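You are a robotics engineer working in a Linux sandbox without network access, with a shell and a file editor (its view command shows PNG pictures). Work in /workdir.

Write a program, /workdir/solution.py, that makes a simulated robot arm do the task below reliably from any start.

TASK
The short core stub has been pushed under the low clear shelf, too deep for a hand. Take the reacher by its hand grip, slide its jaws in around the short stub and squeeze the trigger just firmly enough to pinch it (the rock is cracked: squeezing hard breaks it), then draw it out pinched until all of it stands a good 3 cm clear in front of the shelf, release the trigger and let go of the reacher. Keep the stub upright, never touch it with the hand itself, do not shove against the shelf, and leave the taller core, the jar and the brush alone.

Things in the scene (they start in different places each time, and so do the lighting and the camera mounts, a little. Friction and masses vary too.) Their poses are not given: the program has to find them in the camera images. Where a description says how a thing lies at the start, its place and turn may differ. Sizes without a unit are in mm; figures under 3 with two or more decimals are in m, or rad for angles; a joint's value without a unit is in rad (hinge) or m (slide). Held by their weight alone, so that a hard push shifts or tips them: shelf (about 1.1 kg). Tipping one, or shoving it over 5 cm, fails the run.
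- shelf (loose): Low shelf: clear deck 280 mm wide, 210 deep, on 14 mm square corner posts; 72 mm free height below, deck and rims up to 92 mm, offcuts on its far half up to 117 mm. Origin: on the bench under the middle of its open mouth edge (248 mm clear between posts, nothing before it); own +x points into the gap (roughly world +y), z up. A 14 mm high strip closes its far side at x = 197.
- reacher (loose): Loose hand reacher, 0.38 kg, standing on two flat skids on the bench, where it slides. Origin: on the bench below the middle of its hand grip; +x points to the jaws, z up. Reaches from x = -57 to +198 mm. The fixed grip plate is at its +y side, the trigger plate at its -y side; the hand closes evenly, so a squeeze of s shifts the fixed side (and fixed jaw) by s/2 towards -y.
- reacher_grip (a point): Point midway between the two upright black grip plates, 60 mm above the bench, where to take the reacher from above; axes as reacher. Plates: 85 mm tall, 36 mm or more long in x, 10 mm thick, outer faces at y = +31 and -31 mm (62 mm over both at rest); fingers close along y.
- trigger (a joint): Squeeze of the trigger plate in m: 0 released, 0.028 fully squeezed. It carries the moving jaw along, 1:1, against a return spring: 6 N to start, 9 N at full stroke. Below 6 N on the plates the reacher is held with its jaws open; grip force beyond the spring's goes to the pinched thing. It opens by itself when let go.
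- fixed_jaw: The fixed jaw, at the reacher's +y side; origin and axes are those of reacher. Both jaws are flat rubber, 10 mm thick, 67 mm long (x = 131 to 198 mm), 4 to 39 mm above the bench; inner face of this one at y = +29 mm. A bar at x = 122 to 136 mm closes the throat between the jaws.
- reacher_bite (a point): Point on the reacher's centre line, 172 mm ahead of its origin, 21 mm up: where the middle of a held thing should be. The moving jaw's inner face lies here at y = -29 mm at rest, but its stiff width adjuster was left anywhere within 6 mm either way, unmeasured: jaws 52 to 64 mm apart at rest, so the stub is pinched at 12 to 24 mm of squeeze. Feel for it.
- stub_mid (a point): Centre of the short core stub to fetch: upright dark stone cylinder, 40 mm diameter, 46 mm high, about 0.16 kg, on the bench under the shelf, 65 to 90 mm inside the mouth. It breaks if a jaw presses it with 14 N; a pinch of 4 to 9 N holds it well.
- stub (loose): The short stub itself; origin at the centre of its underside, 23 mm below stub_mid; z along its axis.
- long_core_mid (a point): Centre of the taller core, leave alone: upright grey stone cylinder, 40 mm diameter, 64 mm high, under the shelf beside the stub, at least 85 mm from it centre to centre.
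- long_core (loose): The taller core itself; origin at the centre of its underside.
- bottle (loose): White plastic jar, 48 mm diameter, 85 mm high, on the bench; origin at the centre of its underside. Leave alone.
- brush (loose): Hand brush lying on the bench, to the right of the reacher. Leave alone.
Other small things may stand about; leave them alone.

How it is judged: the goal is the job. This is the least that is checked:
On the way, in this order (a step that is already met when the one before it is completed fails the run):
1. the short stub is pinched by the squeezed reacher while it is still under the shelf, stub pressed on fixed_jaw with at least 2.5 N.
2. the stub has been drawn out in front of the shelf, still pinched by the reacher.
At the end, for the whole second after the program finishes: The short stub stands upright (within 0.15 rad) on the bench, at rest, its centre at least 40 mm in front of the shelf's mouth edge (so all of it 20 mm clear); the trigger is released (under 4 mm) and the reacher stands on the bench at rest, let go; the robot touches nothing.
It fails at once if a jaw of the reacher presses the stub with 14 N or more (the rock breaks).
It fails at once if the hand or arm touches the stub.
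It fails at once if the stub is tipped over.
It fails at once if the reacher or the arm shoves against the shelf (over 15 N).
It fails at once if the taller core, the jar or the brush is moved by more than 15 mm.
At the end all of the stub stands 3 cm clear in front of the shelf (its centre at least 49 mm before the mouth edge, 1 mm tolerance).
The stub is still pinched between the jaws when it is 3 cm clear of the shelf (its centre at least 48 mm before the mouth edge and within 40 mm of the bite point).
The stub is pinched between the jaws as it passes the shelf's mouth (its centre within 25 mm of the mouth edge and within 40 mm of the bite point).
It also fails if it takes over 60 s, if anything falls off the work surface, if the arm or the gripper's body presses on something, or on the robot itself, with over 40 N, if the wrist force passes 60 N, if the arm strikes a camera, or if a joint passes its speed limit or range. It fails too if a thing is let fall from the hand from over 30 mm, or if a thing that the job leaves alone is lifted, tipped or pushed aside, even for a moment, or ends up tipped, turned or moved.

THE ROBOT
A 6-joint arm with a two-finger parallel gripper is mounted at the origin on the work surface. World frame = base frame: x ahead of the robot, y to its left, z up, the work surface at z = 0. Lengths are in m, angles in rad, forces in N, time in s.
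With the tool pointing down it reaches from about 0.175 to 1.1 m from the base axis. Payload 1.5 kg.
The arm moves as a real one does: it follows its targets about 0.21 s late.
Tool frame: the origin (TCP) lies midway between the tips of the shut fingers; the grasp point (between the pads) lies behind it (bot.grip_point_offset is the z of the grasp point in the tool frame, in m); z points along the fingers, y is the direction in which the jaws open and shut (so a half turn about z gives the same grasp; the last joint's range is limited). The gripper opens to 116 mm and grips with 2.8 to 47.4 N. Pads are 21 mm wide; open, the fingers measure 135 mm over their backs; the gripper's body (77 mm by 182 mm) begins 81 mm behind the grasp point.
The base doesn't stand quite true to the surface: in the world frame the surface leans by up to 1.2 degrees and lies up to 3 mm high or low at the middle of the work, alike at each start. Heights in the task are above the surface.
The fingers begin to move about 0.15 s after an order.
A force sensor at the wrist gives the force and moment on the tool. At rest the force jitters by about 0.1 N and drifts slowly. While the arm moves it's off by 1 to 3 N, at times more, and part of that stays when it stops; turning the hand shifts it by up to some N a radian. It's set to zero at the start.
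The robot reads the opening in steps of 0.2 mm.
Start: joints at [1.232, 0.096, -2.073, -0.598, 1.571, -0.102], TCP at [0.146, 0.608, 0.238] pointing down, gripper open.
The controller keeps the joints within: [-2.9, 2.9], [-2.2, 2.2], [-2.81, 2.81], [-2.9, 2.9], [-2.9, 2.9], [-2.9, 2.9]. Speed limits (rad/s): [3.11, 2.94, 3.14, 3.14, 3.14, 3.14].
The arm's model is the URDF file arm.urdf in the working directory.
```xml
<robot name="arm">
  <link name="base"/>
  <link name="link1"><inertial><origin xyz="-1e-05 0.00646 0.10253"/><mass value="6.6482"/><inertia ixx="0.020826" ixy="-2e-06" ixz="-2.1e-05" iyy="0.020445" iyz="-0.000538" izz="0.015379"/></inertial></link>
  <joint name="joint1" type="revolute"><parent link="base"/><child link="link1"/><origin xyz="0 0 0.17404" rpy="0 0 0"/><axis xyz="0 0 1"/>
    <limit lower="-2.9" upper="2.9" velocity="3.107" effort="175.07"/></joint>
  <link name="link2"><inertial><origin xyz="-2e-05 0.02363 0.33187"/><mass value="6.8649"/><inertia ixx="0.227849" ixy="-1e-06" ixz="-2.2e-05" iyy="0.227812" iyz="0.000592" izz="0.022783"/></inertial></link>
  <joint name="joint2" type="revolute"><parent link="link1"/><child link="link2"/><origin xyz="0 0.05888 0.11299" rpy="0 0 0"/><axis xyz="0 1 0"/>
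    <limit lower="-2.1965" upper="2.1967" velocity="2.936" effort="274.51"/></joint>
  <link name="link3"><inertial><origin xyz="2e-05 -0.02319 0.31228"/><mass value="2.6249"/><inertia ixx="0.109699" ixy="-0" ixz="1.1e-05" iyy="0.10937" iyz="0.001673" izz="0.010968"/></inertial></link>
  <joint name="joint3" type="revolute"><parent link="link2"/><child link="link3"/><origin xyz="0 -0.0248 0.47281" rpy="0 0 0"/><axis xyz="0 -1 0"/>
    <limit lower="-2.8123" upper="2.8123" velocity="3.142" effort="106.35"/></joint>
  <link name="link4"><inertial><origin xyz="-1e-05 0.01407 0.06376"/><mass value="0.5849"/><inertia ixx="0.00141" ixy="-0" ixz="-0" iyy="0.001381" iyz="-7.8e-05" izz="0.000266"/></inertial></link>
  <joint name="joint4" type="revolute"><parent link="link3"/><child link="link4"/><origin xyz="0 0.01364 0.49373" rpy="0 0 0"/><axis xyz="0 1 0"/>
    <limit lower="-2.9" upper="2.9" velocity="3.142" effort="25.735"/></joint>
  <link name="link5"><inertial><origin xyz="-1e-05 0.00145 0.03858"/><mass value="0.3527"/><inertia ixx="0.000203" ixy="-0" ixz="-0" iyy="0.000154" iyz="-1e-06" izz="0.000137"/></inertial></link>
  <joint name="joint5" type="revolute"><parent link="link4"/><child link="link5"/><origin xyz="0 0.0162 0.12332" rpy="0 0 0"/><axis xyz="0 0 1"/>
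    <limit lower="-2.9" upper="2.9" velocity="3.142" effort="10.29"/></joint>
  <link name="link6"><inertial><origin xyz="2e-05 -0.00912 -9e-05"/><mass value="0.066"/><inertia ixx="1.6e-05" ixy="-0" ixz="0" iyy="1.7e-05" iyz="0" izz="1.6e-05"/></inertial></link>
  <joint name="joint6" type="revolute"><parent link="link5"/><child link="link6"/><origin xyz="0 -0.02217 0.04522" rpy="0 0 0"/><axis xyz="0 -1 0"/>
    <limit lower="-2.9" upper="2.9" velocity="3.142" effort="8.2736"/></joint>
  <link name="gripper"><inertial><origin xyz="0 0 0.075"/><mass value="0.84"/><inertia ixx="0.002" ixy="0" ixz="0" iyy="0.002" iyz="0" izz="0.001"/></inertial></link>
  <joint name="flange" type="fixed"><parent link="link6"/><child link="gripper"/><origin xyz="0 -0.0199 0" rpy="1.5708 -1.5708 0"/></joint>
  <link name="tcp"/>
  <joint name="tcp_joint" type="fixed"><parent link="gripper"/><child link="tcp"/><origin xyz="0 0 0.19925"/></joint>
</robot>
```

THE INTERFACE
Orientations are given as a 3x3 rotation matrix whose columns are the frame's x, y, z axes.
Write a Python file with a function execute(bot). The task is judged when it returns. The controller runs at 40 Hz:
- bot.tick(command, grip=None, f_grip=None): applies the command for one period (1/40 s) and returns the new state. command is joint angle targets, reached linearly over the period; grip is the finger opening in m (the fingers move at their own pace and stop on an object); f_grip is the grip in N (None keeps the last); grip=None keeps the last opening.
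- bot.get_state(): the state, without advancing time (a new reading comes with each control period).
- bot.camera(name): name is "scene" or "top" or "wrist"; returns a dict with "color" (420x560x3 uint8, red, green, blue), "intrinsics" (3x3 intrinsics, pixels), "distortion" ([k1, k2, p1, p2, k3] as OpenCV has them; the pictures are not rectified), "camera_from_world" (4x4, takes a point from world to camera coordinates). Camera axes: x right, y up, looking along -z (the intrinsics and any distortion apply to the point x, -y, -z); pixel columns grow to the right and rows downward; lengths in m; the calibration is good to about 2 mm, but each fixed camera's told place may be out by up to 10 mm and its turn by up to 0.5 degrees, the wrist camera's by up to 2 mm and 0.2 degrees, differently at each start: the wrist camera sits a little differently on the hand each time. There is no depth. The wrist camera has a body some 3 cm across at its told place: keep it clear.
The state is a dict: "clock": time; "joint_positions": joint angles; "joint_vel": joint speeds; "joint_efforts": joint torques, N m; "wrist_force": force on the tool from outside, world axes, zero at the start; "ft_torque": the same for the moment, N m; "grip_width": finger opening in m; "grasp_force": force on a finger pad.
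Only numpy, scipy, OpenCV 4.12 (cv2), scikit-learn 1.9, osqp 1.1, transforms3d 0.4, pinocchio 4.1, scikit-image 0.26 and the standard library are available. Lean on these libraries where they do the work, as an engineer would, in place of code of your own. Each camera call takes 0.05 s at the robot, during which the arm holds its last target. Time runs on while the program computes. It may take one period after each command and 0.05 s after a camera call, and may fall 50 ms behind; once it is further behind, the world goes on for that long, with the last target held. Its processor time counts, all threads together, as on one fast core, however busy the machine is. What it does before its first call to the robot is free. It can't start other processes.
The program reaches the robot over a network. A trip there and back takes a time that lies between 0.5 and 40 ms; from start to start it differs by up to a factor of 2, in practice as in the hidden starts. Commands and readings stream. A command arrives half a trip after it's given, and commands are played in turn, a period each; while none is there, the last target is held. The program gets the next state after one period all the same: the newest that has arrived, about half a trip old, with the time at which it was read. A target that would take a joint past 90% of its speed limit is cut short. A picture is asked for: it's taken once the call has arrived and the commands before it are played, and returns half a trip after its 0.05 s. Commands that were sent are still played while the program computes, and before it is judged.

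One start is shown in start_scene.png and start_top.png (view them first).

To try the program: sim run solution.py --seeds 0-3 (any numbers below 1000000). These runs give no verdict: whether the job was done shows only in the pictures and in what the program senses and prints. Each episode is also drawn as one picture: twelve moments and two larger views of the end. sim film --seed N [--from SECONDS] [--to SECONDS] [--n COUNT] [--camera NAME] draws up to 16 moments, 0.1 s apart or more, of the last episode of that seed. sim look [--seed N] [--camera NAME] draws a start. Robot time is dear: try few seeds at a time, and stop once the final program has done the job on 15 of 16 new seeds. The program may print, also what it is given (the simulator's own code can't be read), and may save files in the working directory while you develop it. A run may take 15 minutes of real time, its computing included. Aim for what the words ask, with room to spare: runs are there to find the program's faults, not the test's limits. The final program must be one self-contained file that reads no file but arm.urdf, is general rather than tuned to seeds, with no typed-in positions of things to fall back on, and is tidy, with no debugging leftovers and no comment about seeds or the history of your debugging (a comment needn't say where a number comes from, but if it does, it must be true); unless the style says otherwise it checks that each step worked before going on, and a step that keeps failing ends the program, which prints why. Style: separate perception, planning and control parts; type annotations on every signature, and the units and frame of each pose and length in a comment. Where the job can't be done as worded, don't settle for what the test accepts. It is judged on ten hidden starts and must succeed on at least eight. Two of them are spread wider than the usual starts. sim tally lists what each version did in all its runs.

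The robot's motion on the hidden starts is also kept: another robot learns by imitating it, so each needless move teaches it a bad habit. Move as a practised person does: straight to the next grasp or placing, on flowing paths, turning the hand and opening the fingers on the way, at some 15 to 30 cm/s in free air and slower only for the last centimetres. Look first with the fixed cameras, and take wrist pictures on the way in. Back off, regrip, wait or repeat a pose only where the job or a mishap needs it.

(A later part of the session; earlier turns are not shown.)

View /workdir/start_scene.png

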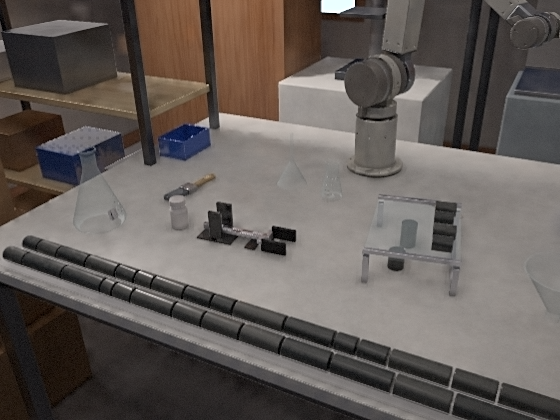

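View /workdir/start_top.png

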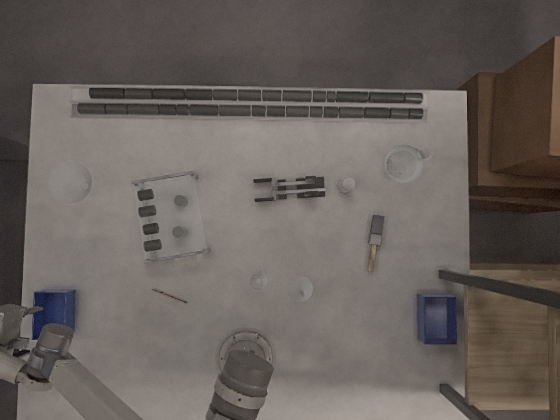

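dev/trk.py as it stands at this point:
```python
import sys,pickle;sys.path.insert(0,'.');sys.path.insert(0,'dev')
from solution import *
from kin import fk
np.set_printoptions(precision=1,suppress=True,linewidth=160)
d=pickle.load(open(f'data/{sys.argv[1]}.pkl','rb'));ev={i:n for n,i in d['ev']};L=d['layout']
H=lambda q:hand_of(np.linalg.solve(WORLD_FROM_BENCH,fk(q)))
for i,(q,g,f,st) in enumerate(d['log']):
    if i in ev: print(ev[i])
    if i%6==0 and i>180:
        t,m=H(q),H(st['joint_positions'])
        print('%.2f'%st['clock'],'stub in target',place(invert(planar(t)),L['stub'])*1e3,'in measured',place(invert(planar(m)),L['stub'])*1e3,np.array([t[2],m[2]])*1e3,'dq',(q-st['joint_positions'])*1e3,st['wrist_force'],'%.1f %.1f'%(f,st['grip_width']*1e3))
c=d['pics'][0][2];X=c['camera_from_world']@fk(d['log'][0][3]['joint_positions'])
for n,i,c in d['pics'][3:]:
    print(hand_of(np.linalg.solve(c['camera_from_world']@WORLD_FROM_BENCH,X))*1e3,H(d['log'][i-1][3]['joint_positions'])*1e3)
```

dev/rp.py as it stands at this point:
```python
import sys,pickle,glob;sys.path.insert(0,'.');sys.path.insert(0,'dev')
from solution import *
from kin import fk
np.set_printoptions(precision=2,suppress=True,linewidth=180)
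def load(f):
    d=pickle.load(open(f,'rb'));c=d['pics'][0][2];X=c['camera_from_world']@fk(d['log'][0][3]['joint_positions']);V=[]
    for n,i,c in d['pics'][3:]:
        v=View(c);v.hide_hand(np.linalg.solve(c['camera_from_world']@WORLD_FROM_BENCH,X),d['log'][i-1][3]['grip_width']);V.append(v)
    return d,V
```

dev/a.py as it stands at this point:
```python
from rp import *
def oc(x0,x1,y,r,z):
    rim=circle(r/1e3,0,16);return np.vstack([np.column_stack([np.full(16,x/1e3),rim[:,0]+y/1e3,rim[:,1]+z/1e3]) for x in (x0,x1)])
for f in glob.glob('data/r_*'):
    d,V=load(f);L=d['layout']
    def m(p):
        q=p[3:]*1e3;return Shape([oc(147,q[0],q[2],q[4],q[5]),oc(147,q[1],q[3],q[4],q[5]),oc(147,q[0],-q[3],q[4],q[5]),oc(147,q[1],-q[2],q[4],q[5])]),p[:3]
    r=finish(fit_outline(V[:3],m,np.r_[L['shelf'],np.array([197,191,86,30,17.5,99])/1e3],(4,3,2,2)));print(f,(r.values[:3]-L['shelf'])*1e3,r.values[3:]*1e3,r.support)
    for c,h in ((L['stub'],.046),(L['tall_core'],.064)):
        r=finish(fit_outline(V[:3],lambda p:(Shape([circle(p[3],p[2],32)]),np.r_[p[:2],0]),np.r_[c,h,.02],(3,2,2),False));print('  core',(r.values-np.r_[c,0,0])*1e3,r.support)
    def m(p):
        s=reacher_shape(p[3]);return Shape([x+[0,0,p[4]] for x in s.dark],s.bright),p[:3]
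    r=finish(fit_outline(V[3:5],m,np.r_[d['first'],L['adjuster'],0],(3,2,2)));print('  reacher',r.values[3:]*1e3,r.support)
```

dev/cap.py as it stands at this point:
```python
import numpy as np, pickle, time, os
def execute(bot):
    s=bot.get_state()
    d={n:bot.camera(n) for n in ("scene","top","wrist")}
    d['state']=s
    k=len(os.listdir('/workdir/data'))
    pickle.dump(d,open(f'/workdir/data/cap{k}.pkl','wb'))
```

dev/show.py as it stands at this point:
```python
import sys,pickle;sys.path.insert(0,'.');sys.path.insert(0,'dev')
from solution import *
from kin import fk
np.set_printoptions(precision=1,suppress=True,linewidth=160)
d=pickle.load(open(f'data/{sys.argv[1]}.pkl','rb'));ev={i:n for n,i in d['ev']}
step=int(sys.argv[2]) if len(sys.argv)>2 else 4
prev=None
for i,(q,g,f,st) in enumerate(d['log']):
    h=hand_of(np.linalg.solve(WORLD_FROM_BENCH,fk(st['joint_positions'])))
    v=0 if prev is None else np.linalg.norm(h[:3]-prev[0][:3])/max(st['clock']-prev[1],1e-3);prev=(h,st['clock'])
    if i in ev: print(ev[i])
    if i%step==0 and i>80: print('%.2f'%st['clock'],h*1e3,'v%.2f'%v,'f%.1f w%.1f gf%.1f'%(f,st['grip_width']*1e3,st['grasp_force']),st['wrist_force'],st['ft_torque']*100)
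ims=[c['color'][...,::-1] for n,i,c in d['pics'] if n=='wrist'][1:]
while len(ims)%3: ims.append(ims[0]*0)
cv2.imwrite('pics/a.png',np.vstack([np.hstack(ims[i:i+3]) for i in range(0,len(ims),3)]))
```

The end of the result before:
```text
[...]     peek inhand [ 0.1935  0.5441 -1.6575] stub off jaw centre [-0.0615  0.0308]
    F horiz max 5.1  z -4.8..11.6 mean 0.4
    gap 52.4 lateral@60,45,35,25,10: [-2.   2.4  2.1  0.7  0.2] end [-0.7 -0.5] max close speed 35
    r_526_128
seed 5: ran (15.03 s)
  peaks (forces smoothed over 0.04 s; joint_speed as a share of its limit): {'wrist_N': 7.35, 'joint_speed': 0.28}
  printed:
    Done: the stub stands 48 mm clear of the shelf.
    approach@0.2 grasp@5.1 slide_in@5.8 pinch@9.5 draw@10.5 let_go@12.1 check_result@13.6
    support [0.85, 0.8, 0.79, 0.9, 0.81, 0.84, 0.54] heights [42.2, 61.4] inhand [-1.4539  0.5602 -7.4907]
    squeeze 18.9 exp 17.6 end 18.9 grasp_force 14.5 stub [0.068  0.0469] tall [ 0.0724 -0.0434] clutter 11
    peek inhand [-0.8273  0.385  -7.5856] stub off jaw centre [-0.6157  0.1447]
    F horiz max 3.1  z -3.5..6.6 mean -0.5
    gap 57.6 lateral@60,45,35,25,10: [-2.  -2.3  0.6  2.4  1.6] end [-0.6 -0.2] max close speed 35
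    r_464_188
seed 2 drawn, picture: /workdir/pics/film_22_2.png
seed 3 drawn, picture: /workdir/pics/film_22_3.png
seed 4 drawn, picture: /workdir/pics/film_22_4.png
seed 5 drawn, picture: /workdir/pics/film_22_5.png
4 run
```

```bash
cd /workdir; python3 dev/show.py r_526_128 3 | sed -n '/^slide_in/,$p' | cut -c1-110; python3 dev/trk.py r_464_188 | sed -n '/^slide_in/,/^draw/p'
```

View /workdir/pics/film_22_5.png

```text
slide_in
6.08 [ 518.7 -264.3   49.3 1529.3] v0.00 f5.0 w61.9 gf5.0 [-0.4  0.5  1.6] [13.5 15.2  0.3]
6.16 [ 518.7 -264.3   49.4 1529.3] v0.00 f5.0 w61.9 gf5.0 [-0.4  0.5  1.5] [14.6 15.4 -0.2]
6.23 [ 518.7 -264.3   49.3 1529.3] v0.00 f5.0 w61.9 gf5.0 [-0.4  0.5  1.5] [13.3 16.3  0. ]
6.31 [ 518.7 -264.3   49.4 1527.4] v0.00 f5.0 w61.9 gf5.0 [-0.1 -0.4  0.6] [-1.6  4.4  7.2]
6.38 [ 518.9 -263.7   49.4 1519.6] v0.02 f5.0 w61.9 gf5.0 [ 0.5 -2.6 -1.2] [-29.4  -1.5   1.6]
6.46 [ 519.4 -258.6   49.4 1512.2] v0.09 f5.0 w61.9 gf5.0 [-0.2 -3.2 -0.4] [-40.8 -16.4  -3.1]
6.53 [ 520.1 -248.9   49.4 1505.9] v0.15 f5.0 w61.9 gf5.0 [ 1.4 -1.5 -1.5] [-28.6 -10.9  -2.3]
6.61 [ 521.  -236.7   49.4 1499.9] v0.17 f5.0 w61.9 gf5.0 [ 0.2 -1.2 -1.3] [-23.2  -9.5  -1.7]
6.68 [ 522.3 -223.9   49.5 1492.8] v0.17 f5.0 w61.9 gf5.0 [-0.7 -1.3 -1.4] [-19.7  -9.3  -1.3]
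6.76 [ 524.  -211.    49.5 1484.9] v0.17 f5.0 w61.9 gf5.0 [-0.4  0.  -2.2] [-17.6  -8.   -1.7]
6.83 [ 525.8 -198.1   49.5 1476.4] v0.17 f5.0 w61.9 gf5.0 [ 1.  -0.3 -1.7] [-16.3  -8.   -1.3]
6.91 [ 527.7 -185.3   49.5 1467.5] v0.17 f5.0 w61.9 gf5.0 [ 1.4  0.3 -0.9] [-14.7  -7.4  -1.4]
6.98 [ 529.6 -172.6   49.5 1458.5] v0.17 f5.0 w61.9 gf5.0 [ 2.5 -0.6 -0.8] [-13.6  -8.   -1. ]
7.06 [ 531.5 -159.9   49.5 1449.8] v0.17 f5.0 w61.9 gf5.0 [-0.1 -1.8 -0.5] [-14.4  -9.3  -0.9]
7.13 [ 533.4 -147.3   49.5 1441.3] v0.17 f5.0 w61.9 gf5.0 [ 0.8 -1.3 -1.9] [-13.9  -9.5  -2. ]
7.21 [ 535.3 -134.7   49.5 1433.3] v0.17 f5.0 w61.9 gf5.0 [ 0.1 -1.8 -1.1] [-13.2  -8.2  -2.1]
7.28 [ 537.2 -122.2   49.5 1426.1] v0.17 f5.0 w61.9 gf5.0 [ 1.1 -0.8 -0.3] [-12.3  -7.9  -1. ]
7.36 [ 539.1 -109.9   49.5 1419.7] v0.16 f5.0 w61.9 gf5.0 [ 0.8 -1.3 -0.8] [-11.1  -8.9  -1.2]
7.43 [ 540.8  -98.    49.5 1414.4] v0.16 f5.0 w61.9 gf5.0 [-0.1 -0.3 -1.5] [-10.6  -9.7  -1.6]
7.51 [ 542.6  -86.6   49.5 1410.2] v0.15 f5.0 w61.9 gf5.0 [ 0.  -1.3 -0.3] [-9.7 -9.1 -2.1]
7.58 [ 544.2  -76.    49.5 1406.8] v0.14 f5.0 w61.9 gf5.0 [-0.4 -1.1 -0.9] [-12.5  -9.5  -2.1]
7.66 [ 545.6  -65.8   49.5 1404.4] v0.13 f5.0 w61.9 gf5.0 [ 0.7  0.8 -0.8] [-11.5 -11.3  -2.2]
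7.73 [ 546.7  -56.4   49.5 1403.1] v0.12 f5.0 w61.9 gf5.0 [ 0.3 -1.2 -1.1] [-11.2  -9.3  -1.7]
7.81 [ 547.6  -47.9   49.4 1402.6] v0.11 f5.0 w61.9 gf5.0 [ 1.1 -1.  -1.7] [-11.9 -10.   -2.9]
7.93 [ 548.7  -36.6   49.4 1402.7] v0.07 f5.0 w61.9 gf5.0 [ 0.1 -0.1  1.1] [-24.9 -18.3  -4.6]
8.01 [ 549.   -31.9   49.4 1402.2] v0.06 f5.0 w61.9 gf5.0 [ 0.1 -1.3  3.1] [-42.4 -25.2  -5. ]
8.08 [ 549.5  -27.3   49.4 1401.5] v0.07 f5.0 w61.9 gf5.0 [-0.1 -1.6 -1.7] [-18.5  -7.7  -2.6]
8.16 [ 551.   -22.7   50.  1401.3] v0.07 f5.0 w61.9 gf5.0 [ 0.3 -1.7 -2.6] [-12.8   2.2   1.1]
8.23 [ 553.6  -18.1   51.4 1401.4] v0.08 f5.0 w61.9 gf5.0 [ 0.6 -0.4 -2.1] [-11.8   7.5   2.8]
8.31 [ 556.3  -13.5   52.7 1401.5] v0.07 f5.0 w61.9 gf5.0 [ 1.   0.1 -1.9] [-15.2   3.6   1.7]
8.38 [ 558.2   -8.8   52.9 1401.6] v0.07 f5.0 w61.9 gf5.0 [-0.8 -0.4 -2.6] [-14.4   1.6   1.7]
8.46 [ 559.4   -4.1   52.4 1401.6] v0.07 f5.0 w61.9 gf5.0 [-0.8 -0.2 -0.9] [-6.8  4.3  1.5]
8.53 [ 559.9    0.8   51.4 1401.5] v0.07 f5.0 w61.9 gf5.0 [-1.2 -1.3 -1.6] [-9.4 -2.6 -0.3]
8.61 [ 560.1    5.7   50.5 1401.4] v0.07 f5.0 w61.9 gf5.0 [-0.1 -1.6 -1.5] [-9.3 -7.4 -1. ]
8.68 [ 560.2   10.8   49.7 1401.5] v0.07 f5.0 w61.9 gf5.0 [ 0.5 -0.8 -1.6] [ -9.1 -10.9  -2.2]
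8.76 [ 560.7   15.8   49.5 1401.4] v0.07 f5.0 w61.9 gf5.0 [ 0.  -1.2  1.4] [-34.2 -14.8  -4.4]
8.83 [ 561.4   20.9   49.5 1401.5] v0.07 f5.0 w61.9 gf5.0 [ 0.1 -0.2 -0.6] [-15.6 -11.3  -2.5]
8.91 [ 562.1   26.1   49.5 1401.6] v0.07 f5.0 w61.9 gf5.0 [ 0.5 -0.6  0.9] [-24.  -14.5  -4.1]
8.98 [ 562.8   30.8   49.5 1402. ] v0.06 f5.0 w61.9 gf5.0 [ 0.9 -0.9  0.9] [-21.8 -16.7  -3.1]
9.06 [ 563.2   34.5   49.5 1402.5] v0.04 f5.0 w61.9 gf5.0 [ 0.  -1.2  2.1] [-23.9 -18.4  -3.7]
9.13 [ 563.4   36.6   49.5 1402.6] v0.02 f5.0 w61.9 gf5.0 [ 0.4 -1.8  2.5] [-24.7 -19.9  -4.1]
9.21 [ 563.5   37.6   49.5 1402.2] v0.01 f5.0 w61.9 gf5.0 [ 0.2 -1.3  2.2] [-26.2 -22.9  -5.1]
pinch
9.33 [ 563.4   38.2   49.5 1401.6] v0.00 f9.6 w59.7 gf8.0 [-2.3 -0.4  6.8] [-3.5 34.4  7. ]
9.41 [ 563.4   38.3   49.5 1401.4] v0.00 f9.9 w59.2 gf8.0 [-2.6 -0.6  6.7] [-9.  34.4  7.7]
9.48 [ 563.4   38.4   49.5 1401.3] v0.00 f10.2 w57.7 gf8.3 [-2.4  0.   6.9] [ 6.3 33.5  7.5]
9.56 [ 563.4   38.5   49.4 1401.3] v0.00 f10.4 w55.2 gf8.8 [-2.9  0.2  8.4] [11.6 37.8  8.2]
9.63 [ 563.5   38.5   49.5 1401.3] v0.00 f10.7 w52.6 gf8.9 [-2.3  0.3  7. ] [ 8.1 31.1  7. ]
9.71 [ 563.5   38.5   49.5 1401.3] v0.00 f11.0 w49.9 gf9.2 [-2.4  0.2  7.2] [10.  30.5  8.1]
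9.78 [ 563.6   38.5   49.5 1401.3] v0.00 f11.3 w48.8 gf11.3 [-2.2 -0.4  6.9] [-2.2 22.8  3.5]
9.86 [ 563.6   38.5   49.5 1401.3] v0.00 f11.6 w48.8 gf11.6 [-2.9 -0.4  8.1] [-1.3 36.4  2.8]
9.93 [ 563.6   38.5   49.5 1401.2] v0.00 f11.1 w48.8 gf11.1 [-2.8 -0.4  8.3] [-1.9 33.4  4.6]
10.01 [ 563.6   38.5   49.5 1401.3] v0.00 f13.2 w48.6 gf13.2 [-3.2 -0.5  9.2] [-4.3 41.1  7.5]
10.08 [ 563.7   38.5   49.5 1401.3] v0.00 f13.9 w48.6 gf13.9 [-4.  -0.4 10.2] [-3.  52.9  7.4]
draw
10.16 [ 563.7   38.5   49.5 1401.3] v0.00 f13.9 w48.6 gf14.0 [-4.4 -0.5 11.2] [-4.1 61.9  7.8]
10.23 [ 563.7   38.4   49.5 1401.3] v0.00 f13.9 w48.6 gf14.0 [-4.7 -0.3 11.9] [-4.5 67.5  8.7]
10.31 [ 563.7   38.5   49.5 1401.7] v0.00 f13.9 w48.6 gf14.0 [-3.5 -0.5 11.1] [-5.3 39.6  2.3]
10.38 [ 563.7   38.4   49.5 1403.1] v0.00 f13.9 w48.6 gf14.0 [-1.4 -0.3  8.9] [ -6.4  -8.  -16.4]
10.46 [ 563.7   37.5   49.6 1406.8] v0.02 f13.9 w48.4 gf13.9 [0.3 2.6 2.4] [ 46.7 -39.2   6.8]
10.53 [ 563.5   33.2   49.9 1408.3] v0.08 f13.9 w48.4 gf13.9 [-0.1  1.4 -3.8] [14.9 -5.8  6. ]
10.61 [ 563.6   25.4   51.1 1406.6] v0.12 f13.9 w48.4 gf13.9 [ 0.4  0.4 -4.5] [-13.5  -8.5  -1.1]
10.68 [ 561.9   15.7   51.8 1403.6] v0.14 f13.9 w48.4 gf13.9 [-0.2 -0.3 -3.4] [-20.   -4.7  -1.3]
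10.76 [ 559.     5.6   51.8 1400.5] v0.14 f13.9 w48.4 gf13.9 [ 0.4 -0.7 -5.1] [-17.7  -2.6  -0.2]
10.83 [ 556.1   -4.1   51.5 1398.2] v0.13 f13.9 w48.4 gf13.9 [ 0.5  0.1 -4.8] [-5.9  2.6  2. ]
10.91 [ 554.3  -13.6   51.7 1397. ] v0.13 f13.9 w48.4 gf13.9 [-0.4 -0.  -3.9] [-16.7  -1.8   0.7]
10.98 [ 552.9  -22.6   51.8 1396.9] v0.12 f13.9 w48.4 gf13.9 [ 1.   1.4 -4. ] [-17.   -0.1  -0.8]
11.06 [ 551.6  -31.3   51.8 1397.4] v0.12 f13.9 w48.4 gf13.9 [-0.1  1.8 -3.5] [-16.8  -0.1  -0.5]
11.13 [ 550.4  -39.7   51.7 1398.3] v0.11 f13.9 w48.4 gf13.9 [ 0.4  0.9 -3. ] [-12.2  -0.5  -0.1]
11.21 [ 549.3  -48.1   51.6 1399.4] v0.11 f13.9 w48.4 gf13.9 [-0.3  0.2 -3.9] [-8.2 -0.8  0.8]
11.28 [ 548.   -56.5   51.5 1400.4] v0.11 f13.9 w48.4 gf13.9 [ 0.1  0.2 -3.6] [-6.6 -1.4 -0.3]
11.36 [ 546.7  -65.    51.5 1401.2] v0.12 f13.9 w48.4 gf13.9 [-0.7  0.7 -4. ] [-4.8 -1.   0.3]
11.43 [ 545.3  -73.6   51.5 1401.7] v0.12 f13.9 w48.4 gf13.9 [ 0.2  0.9 -4.3] [-5.  -1.8  0.6]
11.51 [ 543.9  -82.4   51.6 1402.1] v0.12 f13.9 w48.4 gf13.9 [ 1.4  1.4 -4.7] [-7.1 -0.9  0.6]
11.58 [ 542.5  -91.2   51.7 1402.1] v0.12 f13.9 w48.4 gf13.9 [ 0.4  0.4 -5.3] [-12.5   1.5  -0.7]
11.66 [ 541.1  -99.6   51.9 1401.7] v0.11 f13.9 w48.4 gf13.9 [ 1.2  0.9 -4.3] [-20.3   1.8   1. ]
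11.73 [ 539.8 -106.8   52.1 1401. ] v0.09 f13.9 w48.4 gf13.9 [ 0.2  0.7 -4.6] [-25.3   3.7   0.3]
11.81 [ 538.9 -111.8   52.1 1400.4] v0.06 f13.9 w48.4 gf13.9 [ 0.4 -0.2 -3.5] [-23.4   1.7  -0.1]
11.88 [ 538.2 -114.4   51.3 1400.6] v0.03 f13.9 w48.4 gf13.9 [-0.5 -0.1 -2.5] [ 2.5 -2.7 -1.9]
let_go
11.96 [ 537.9 -115.5   50.6 1401.3] v0.01 f13.9 w48.4 gf13.9 [ 0.7  0.4 -1.5] [ 30.5 -11.6  -6.1]
12.03 [ 537.7 -115.8   50.  1402.1] v0.01 f13.9 w48.4 gf13.9 [ 1.1  0.  -1.8] [ 27.3 -18.4 -11.6]
12.11 [ 537.7 -115.9   49.6 1402.7] v0.00 f13.9 w49.3 gf6.2 [ 1.4 -0.2 -1.2] [ -0.3 -34.1  -6.4]
12.18 [ 537.7 -116.    49.5 1403.1] v0.00 f13.9 w56.6 gf5.7 [0.8 0.1 0.2] [  4.6 -22.9  -2.7]
12.26 [ 537.7 -116.    49.4 1403.1] v0.00 f13.9 w65.9 gf0.0 [ 0.3  0.6 -0.1] [1.2 0.6 1. ]
12.33 [ 537.7 -116.    49.4 1403.1] v0.00 f13.9 w74.5 gf0.0 [0.4 0.1 0.1] [-1.3 -1.3  0.2]
12.41 [ 537.7 -116.    49.3 1403.1] v0.00 f13.9 w77.4 gf0.0 [0.4 0.1 0.1] [-1.6 -1.2 -0.2]
12.48 [ 537.7 -116.    49.3 1403.1] v0.00 f13.9 w77.8 gf0.0 [ 0.4  0.2 -0.1] [-1.  -2.1  0.2]
12.56 [ 537.7 -116.    49.3 1403.1] v0.00 f13.9 w78.0 gf0.0 [ 0.5  0.1 -0. ] [-1.4 -2.6 -0.6]
12.63 [ 536.4 -115.6   50.1 1403. ] v0.03 f13.9 w78.0 gf0.0 [ 0.5  0.3 -0.5] [-2.  -1.7  0.7]
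12.71 [ 535.4 -115.1   54.7 1401.6] v0.08 f13.9 w78.0 gf0.0 [ 0.4  0.1 -1.1] [-1.5 -0.9 -0.1]
12.78 [ 534.9 -114.8   63.7 1400.2] v0.13 f13.9 w78.0 gf0.0 [ 0.9 -0.2 -0.3] [-2.9 -2.1  0.1]
12.86 [ 534.  -114.2   75.2 1397.6] v0.16 f13.9 w78.0 gf0.0 [ 0.3  0.3 -0.4] [-4.7 -1.7  0.2]
12.93 [ 532.5 -111.8   88.4 1395.2] v0.19 f13.9 w78.0 gf0.0 [-0.6 -1.4 -0.2] [-5.2  1.1  0.2]
13.01 [ 532.7 -107.3  103.7 1394.1] v0.22 f13.9 w78.0 gf0.0 [ 1.  -0.1  0.9] [-4.5  0.8  0.5]
13.08 [ 534.7 -101.2  119.4 1393.9] v0.22 f13.9 w78.0 gf0.0 [0.  0.4 0.6] [-4.8 -0.6  0.5]
13.16 [ 537.   -93.8  132.9 1394.4] v0.20 f13.9 w78.0 gf0.0 [ 1.1 -1.2 -1.3] [-2.5 -1.7  0. ]
13.23 [ 538.8  -86.1  142.7 1395.2] v0.15 f13.9 w78.0 gf0.0 [ 0.1  0.7 -0.2] [-1.5 -0.8 -0.3]
13.31 [ 540.3  -79.1  149.1 1396.4] v0.12 f13.9 w78.0 gf0.0 [-0.3  0.8  1. ] [-0.6  0.7  0.3]
13.38 [ 542.1  -73.5  153.4 1398.3] v0.09 f13.9 w78.0 gf0.0 [-0.5  1.4  0.2] [ 0.3 -1.4  0.6]
check_result
13.46 [ 543.6  -70.   155.9 1399.9] v0.05 f13.9 w78.0 gf0.0 [0.6 0.2 0.4] [-0.1 -1.5  0.6]
slide_in
5.85 stub in target [400.9 277. ] in measured [400.9 277.3] [49.6 49.1] dq [-0.1 -1.7 -0.3  2.2 -0.  -0. ] [-0.6  0.   1.4] 5.0 61.9
6.00 stub in target [400.7 272.4] in measured [400.9 277.3] [49.8 49.1] dq [ 0.5 -6.9 -8.7 -0.9 -0.  -2.3] [ 0.1 -0.2  1.4] 5.0 61.9
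6.15 stub in target [399.1 252.2] in measured [401.3 275. ] [50.2 49. ] dq [  4.  -26.8 -40.1 -10.5   0.   -9.3] [ 3.3 -1.7  6.6] 5.0 61.9
6.30 stub in target [394.9 220.5] in measured [401.1 260.4] [50.8 49. ] dq [ 11.5 -45.  -69.  -22.1   0.1 -14.5] [ 1.5 -1.4  3.9] 5.0 61.7
6.45 stub in target [388.1 188. ] in measured [398.8 233.1] [51.2 49. ] dq [ 20.5 -49.8 -75.2 -26.5   0.2 -14.5] [ 1.7 -2.   1.7] 5.0 61.7
6.60 stub in target [379.2 156.5] in measured [392.9 201. ] [51.5 49. ] dq [ 25.5 -49.6 -73.2 -27.    0.3 -12.1] [ 1.3 -0.4  1.1] 5.0 61.9
6.75 stub in target [368.8 126.6] in measured [384.7 168.9] [51.8 49.1] dq [ 28.8 -49.  -69.8 -25.9   0.4  -8.3] [ 1.1 -3.1  0.9] 5.0 61.9
6.90 stub in target [356.9  98.5] in measured [374.8 138. ] [52.  49.1] dq [ 32.  -48.  -66.2 -24.5   0.6  -3.2] [ 1.1 -0.6 -2.2] 5.0 61.9
7.05 stub in target [343.2  72.4] in measured [363.3 109. ] [52.  49.2] dq [ 36.4 -46.7 -62.2 -23.    0.7   3.4] [ 1.  -0.4 -0.8] 5.0 61.9
7.20 stub in target [327.5  48.6] in measured [350.4  80.9] [52.  49.2] dq [ 42.8 -45.3 -57.6 -20.5   0.9  15.2] [-1.   0.4 -1.2] 5.0 61.9
7.35 stub in target [309.5  27.9] in measured [334.5  56.4] [52.1 49.7] dq [ 49.6 -41.5 -51.1 -17.1   1.1  25.4] [ 0.1 -0.6 -2. ] 5.0 61.9
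7.50 stub in target [290.9  12. ] in measured [316.   34.8] [52.  51.1] dq [ 52.8 -32.4 -40.8 -12.3   1.2  36. ] [ 1.8 -0.8 -2.3] 5.0 61.9
7.65 stub in target [273.4   2.5] in measured [297.   17.5] [51.6 51.8] dq [ 53.1 -19.6 -26.8  -9.1   1.4  44.4] [ 0.  -0.7 -2.8] 5.0 61.9
7.80 stub in target [257.8  -0.9] in measured [279.    6.2] [51.1 51.7] dq [ 50.8  -7.1 -11.8  -5.9   1.1  48.7] [ 0.2 -0.3 -1.7] 5.0 61.9
7.95 stub in target [244.9  -1.1] in measured [262.8   1.1] [50.6 51.3] dq [44.5  0.7 -1.7 -2.8  0.5 46. ] [ 0.3 -0.6 -1.8] 5.0 61.9
8.16 stub in target [234.1  -0.9] in measured [246.1  -0.6] [50.3 51.2] dq [30.3  4.1  2.2 -0.9  0.2 32.5] [-0.  -1.2 -1.2] 5.0 61.9
8.31 stub in target [222.2  -1.4] in measured [237.1  -1.2] [50.  51.2] dq [37.3  9.1  7.8 -0.1  0.3 32.1] [ 0.2 -0.8 -1.1] 5.0 61.9
8.46 stub in target [211.6  -0.7] in measured [226.2  -4.2] [49.9 49.7] dq [36.1 10.7 14.1  1.2  0.3 32.2] [ 0.1 -0.3 -1.8] 5.0 61.9
8.61 stub in target [201.2   1. ] in measured [215.1  -3.1] [49.9 49.3] dq [33.8  8.6 14.3  3.5 -0.  32.6] [-0.3  0.2 -1.2] 5.0 61.9
8.76 stub in target [190.9   1.4] in measured [204.5   0.3] [49.9 50. ] dq [33.1  6.  10.   5.1  0.  32.7] [ 1.  -0.7 -1.8] 5.0 61.9
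8.91 stub in target [180.5   0.7] in measured [194.1   1.9] [49.9 50.4] dq [33.1  4.1  6.8  6.1  0.  33. ] [ 0.2 -0.5 -2.6] 5.0 61.9
9.06 stub in target [171.6  -0.3] in measured [183.8   1.3] [49.8 50.2] dq [29.8  3.1  5.   3.7 -0.  29.8] [-0.4 -1.  -1.5] 5.0 61.9
9.21 stub in target [169.8  -0.9] in measured [174.8   0.3] [49.9 50.2] dq [12.4  0.6  1.1  1.9 -0.  13.5] [-0.5 -0.5 -1.7] 5.0 61.9
9.36 stub in target [169.8  -1.1] in measured [170.8  -0.5] [49.9 50.1] dq [ 2.7 -0.5 -0.5  1.  -0.   4.1] [ 0.1 -0.5 -0.9] 5.0 61.9
pinch
9.56 stub in target [170.  -1.] in measured [170.   -0.7] [50.  49.9] dq [ 0.4 -0.7 -0.5  0.4 -0.5  0.5] [-0.9 -0.6 -0.8] 9.8 59.4
9.71 stub in target [170.2  -0.9] in measured [170.   -0.7] [50.1 49.9] dq [-0.3 -0.9 -0.3  0.4 -0.5 -0.8] [-0.7 -0.4 -0.9] 10.4 55.9
9.86 stub in target [170.5  -0.8] in measured [170.   -0.8] [50.1 49.8] dq [-1.  -1.1 -0.2  0.5 -0.5 -1.7] [-0.7 -0.4 -0.7] 10.9 50.8
10.01 stub in target [170.7  -0.7] in measured [170.   -0.9] [50.2 49.8] dq [-1.6 -1.2  0.1  0.6 -0.5 -2.7] [-0.8 -0.4 -0.7] 11.5 45.5
10.16 stub in target [170.9  -0.5] in measured [170.  -1.] [50.3 49.8] dq [-2.2 -1.2  0.4  1.  -0.4 -3. ] [ 0.3 -0.7 -0.9] 12.0 43.3
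10.31 stub in target [171.2  -0.3] in measured [170.   -1.2] [50.3 49.8] dq [-2.8 -1.3  0.7  1.3 -0.4 -1.8] [ 0.8 -0.7 -1.2] 13.1 43.3
draw
```

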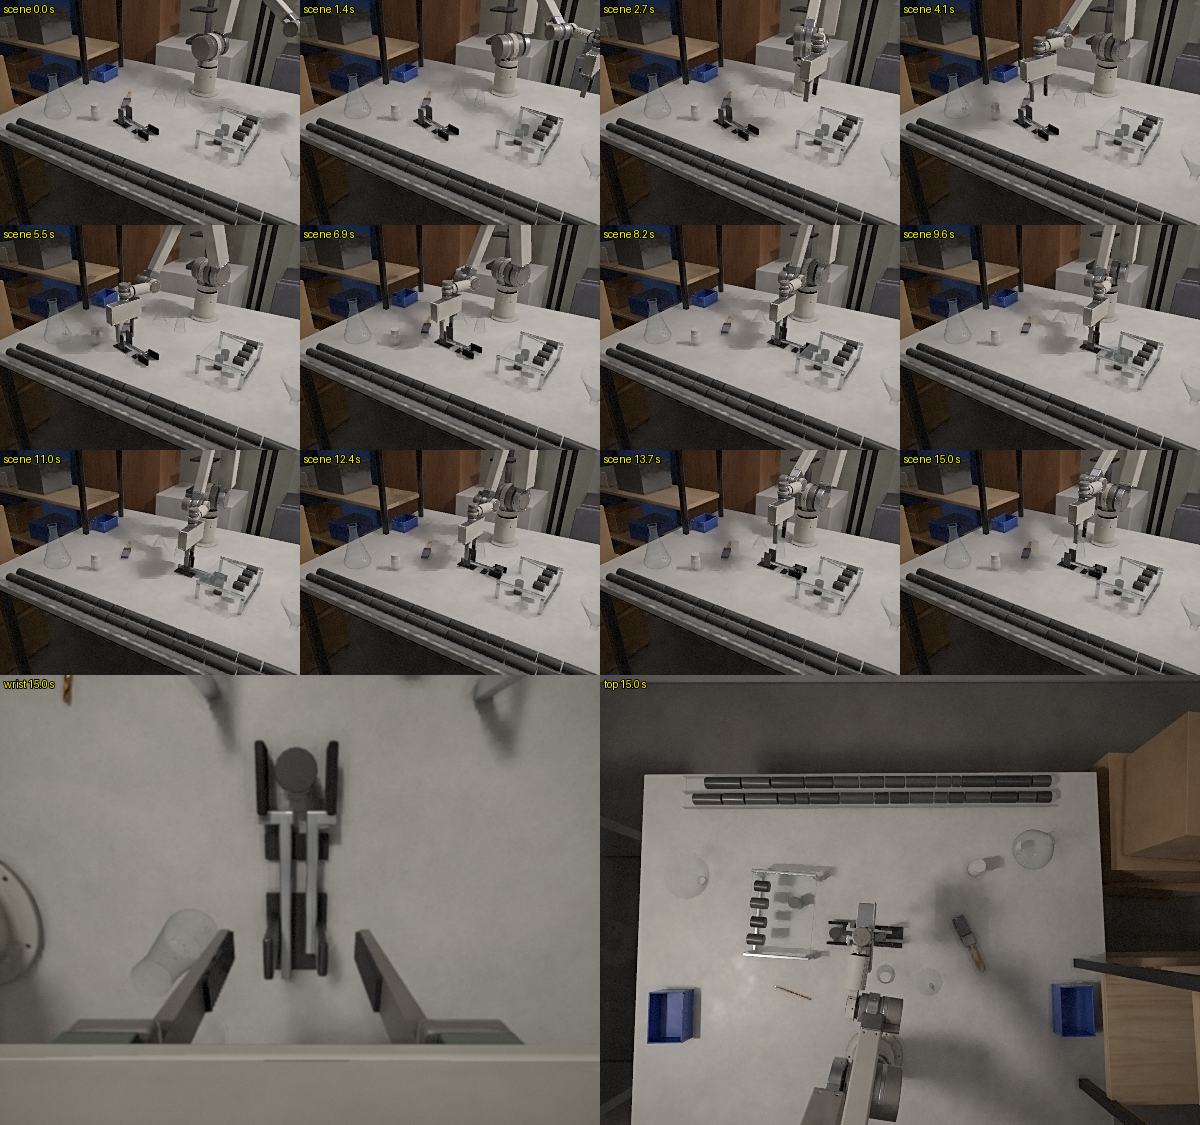

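```bash
cd /workdir; cat > dev/a.py <<'E'
from rp import *
import time
from scipy.ndimage import maximum_filter
def glass(top):
    cell=.003
    grid=plan_grid((.12,.88,-.6,.3),cell,0.005);plan=np.log(sample(top.gray,top.project(grid))+5)
    plan=cv2.GaussianBlur(plan,(0,0),.6)
    g=cv2.Sobel(plan,cv2.CV_32F,0,1,scale=1/8)+1j*cv2.Sobel(plan,cv2.CV_32F,1,0,scale=1/8)
    g=g/np.sqrt(np.abs(g)**2+.006**2)
    S=[];R=np.arange(.024,.07,.003)
    for r in R:
        h=int(r/cell)+3;st=np.arange(-h,h+1)*cell;rad=st[:,None]+1j*st[None]
        w=np.exp(-.5*((abs(rad)-r)/(.6*cell))**2);k=w/w.sum()*np.exp(1j*np.angle(rad))
        S.append(sum(cv2.filter2D(p(g).astype('f4'),-1,p(k).astype('f4')) for p in(np.real,np.imag)))
    S=np.array(S);b=S.max(0);pk=np.argwhere((b==maximum_filter(b,21))&(b>.28))
    return [(grid[i,j,0],grid[i,j,1],R[S[:,i,j].argmax()],b[i,j]) for i,j in pk]
ims=[]
for k in range(12):
    d=pickle.load(open(f'data/cap{k}.pkl','rb'));top=View(d['top']);t=time.time();G=glass(top);t=time.time()-t
    im=cv2.resize(top.color[...,::-1],None,fx=2,fy=2,interpolation=cv2.INTER_CUBIC);im=cv2.convertScaleAbs(im,alpha=2.5,beta=-2.5*np.median(im[300:500,300:800])+150)
    for x in G:
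        cv2.polylines(im,[(top.project(circle(x[2]+.005,0)+[x[0],x[1],0])*2).astype('i4')],True,(0,200,0) if x[3]>.38 else (0,0,255));cv2.putText(im,'%.2f'%x[3],tuple((top.project(np.r_[x[:2],0])*2+[15,-15]).astype(int)),0,.45,(255,0,0))
    ims.append(im[230:650,300:900])
print(t)
cv2.imwrite('pics/a.png',np.vstack([np.hstack(ims[i*3:i*3+3]) for i in range(4)]))
E
python3 dev/a.py
```

View /workdir/pics/a.png

```text
0.3503305912017822
```

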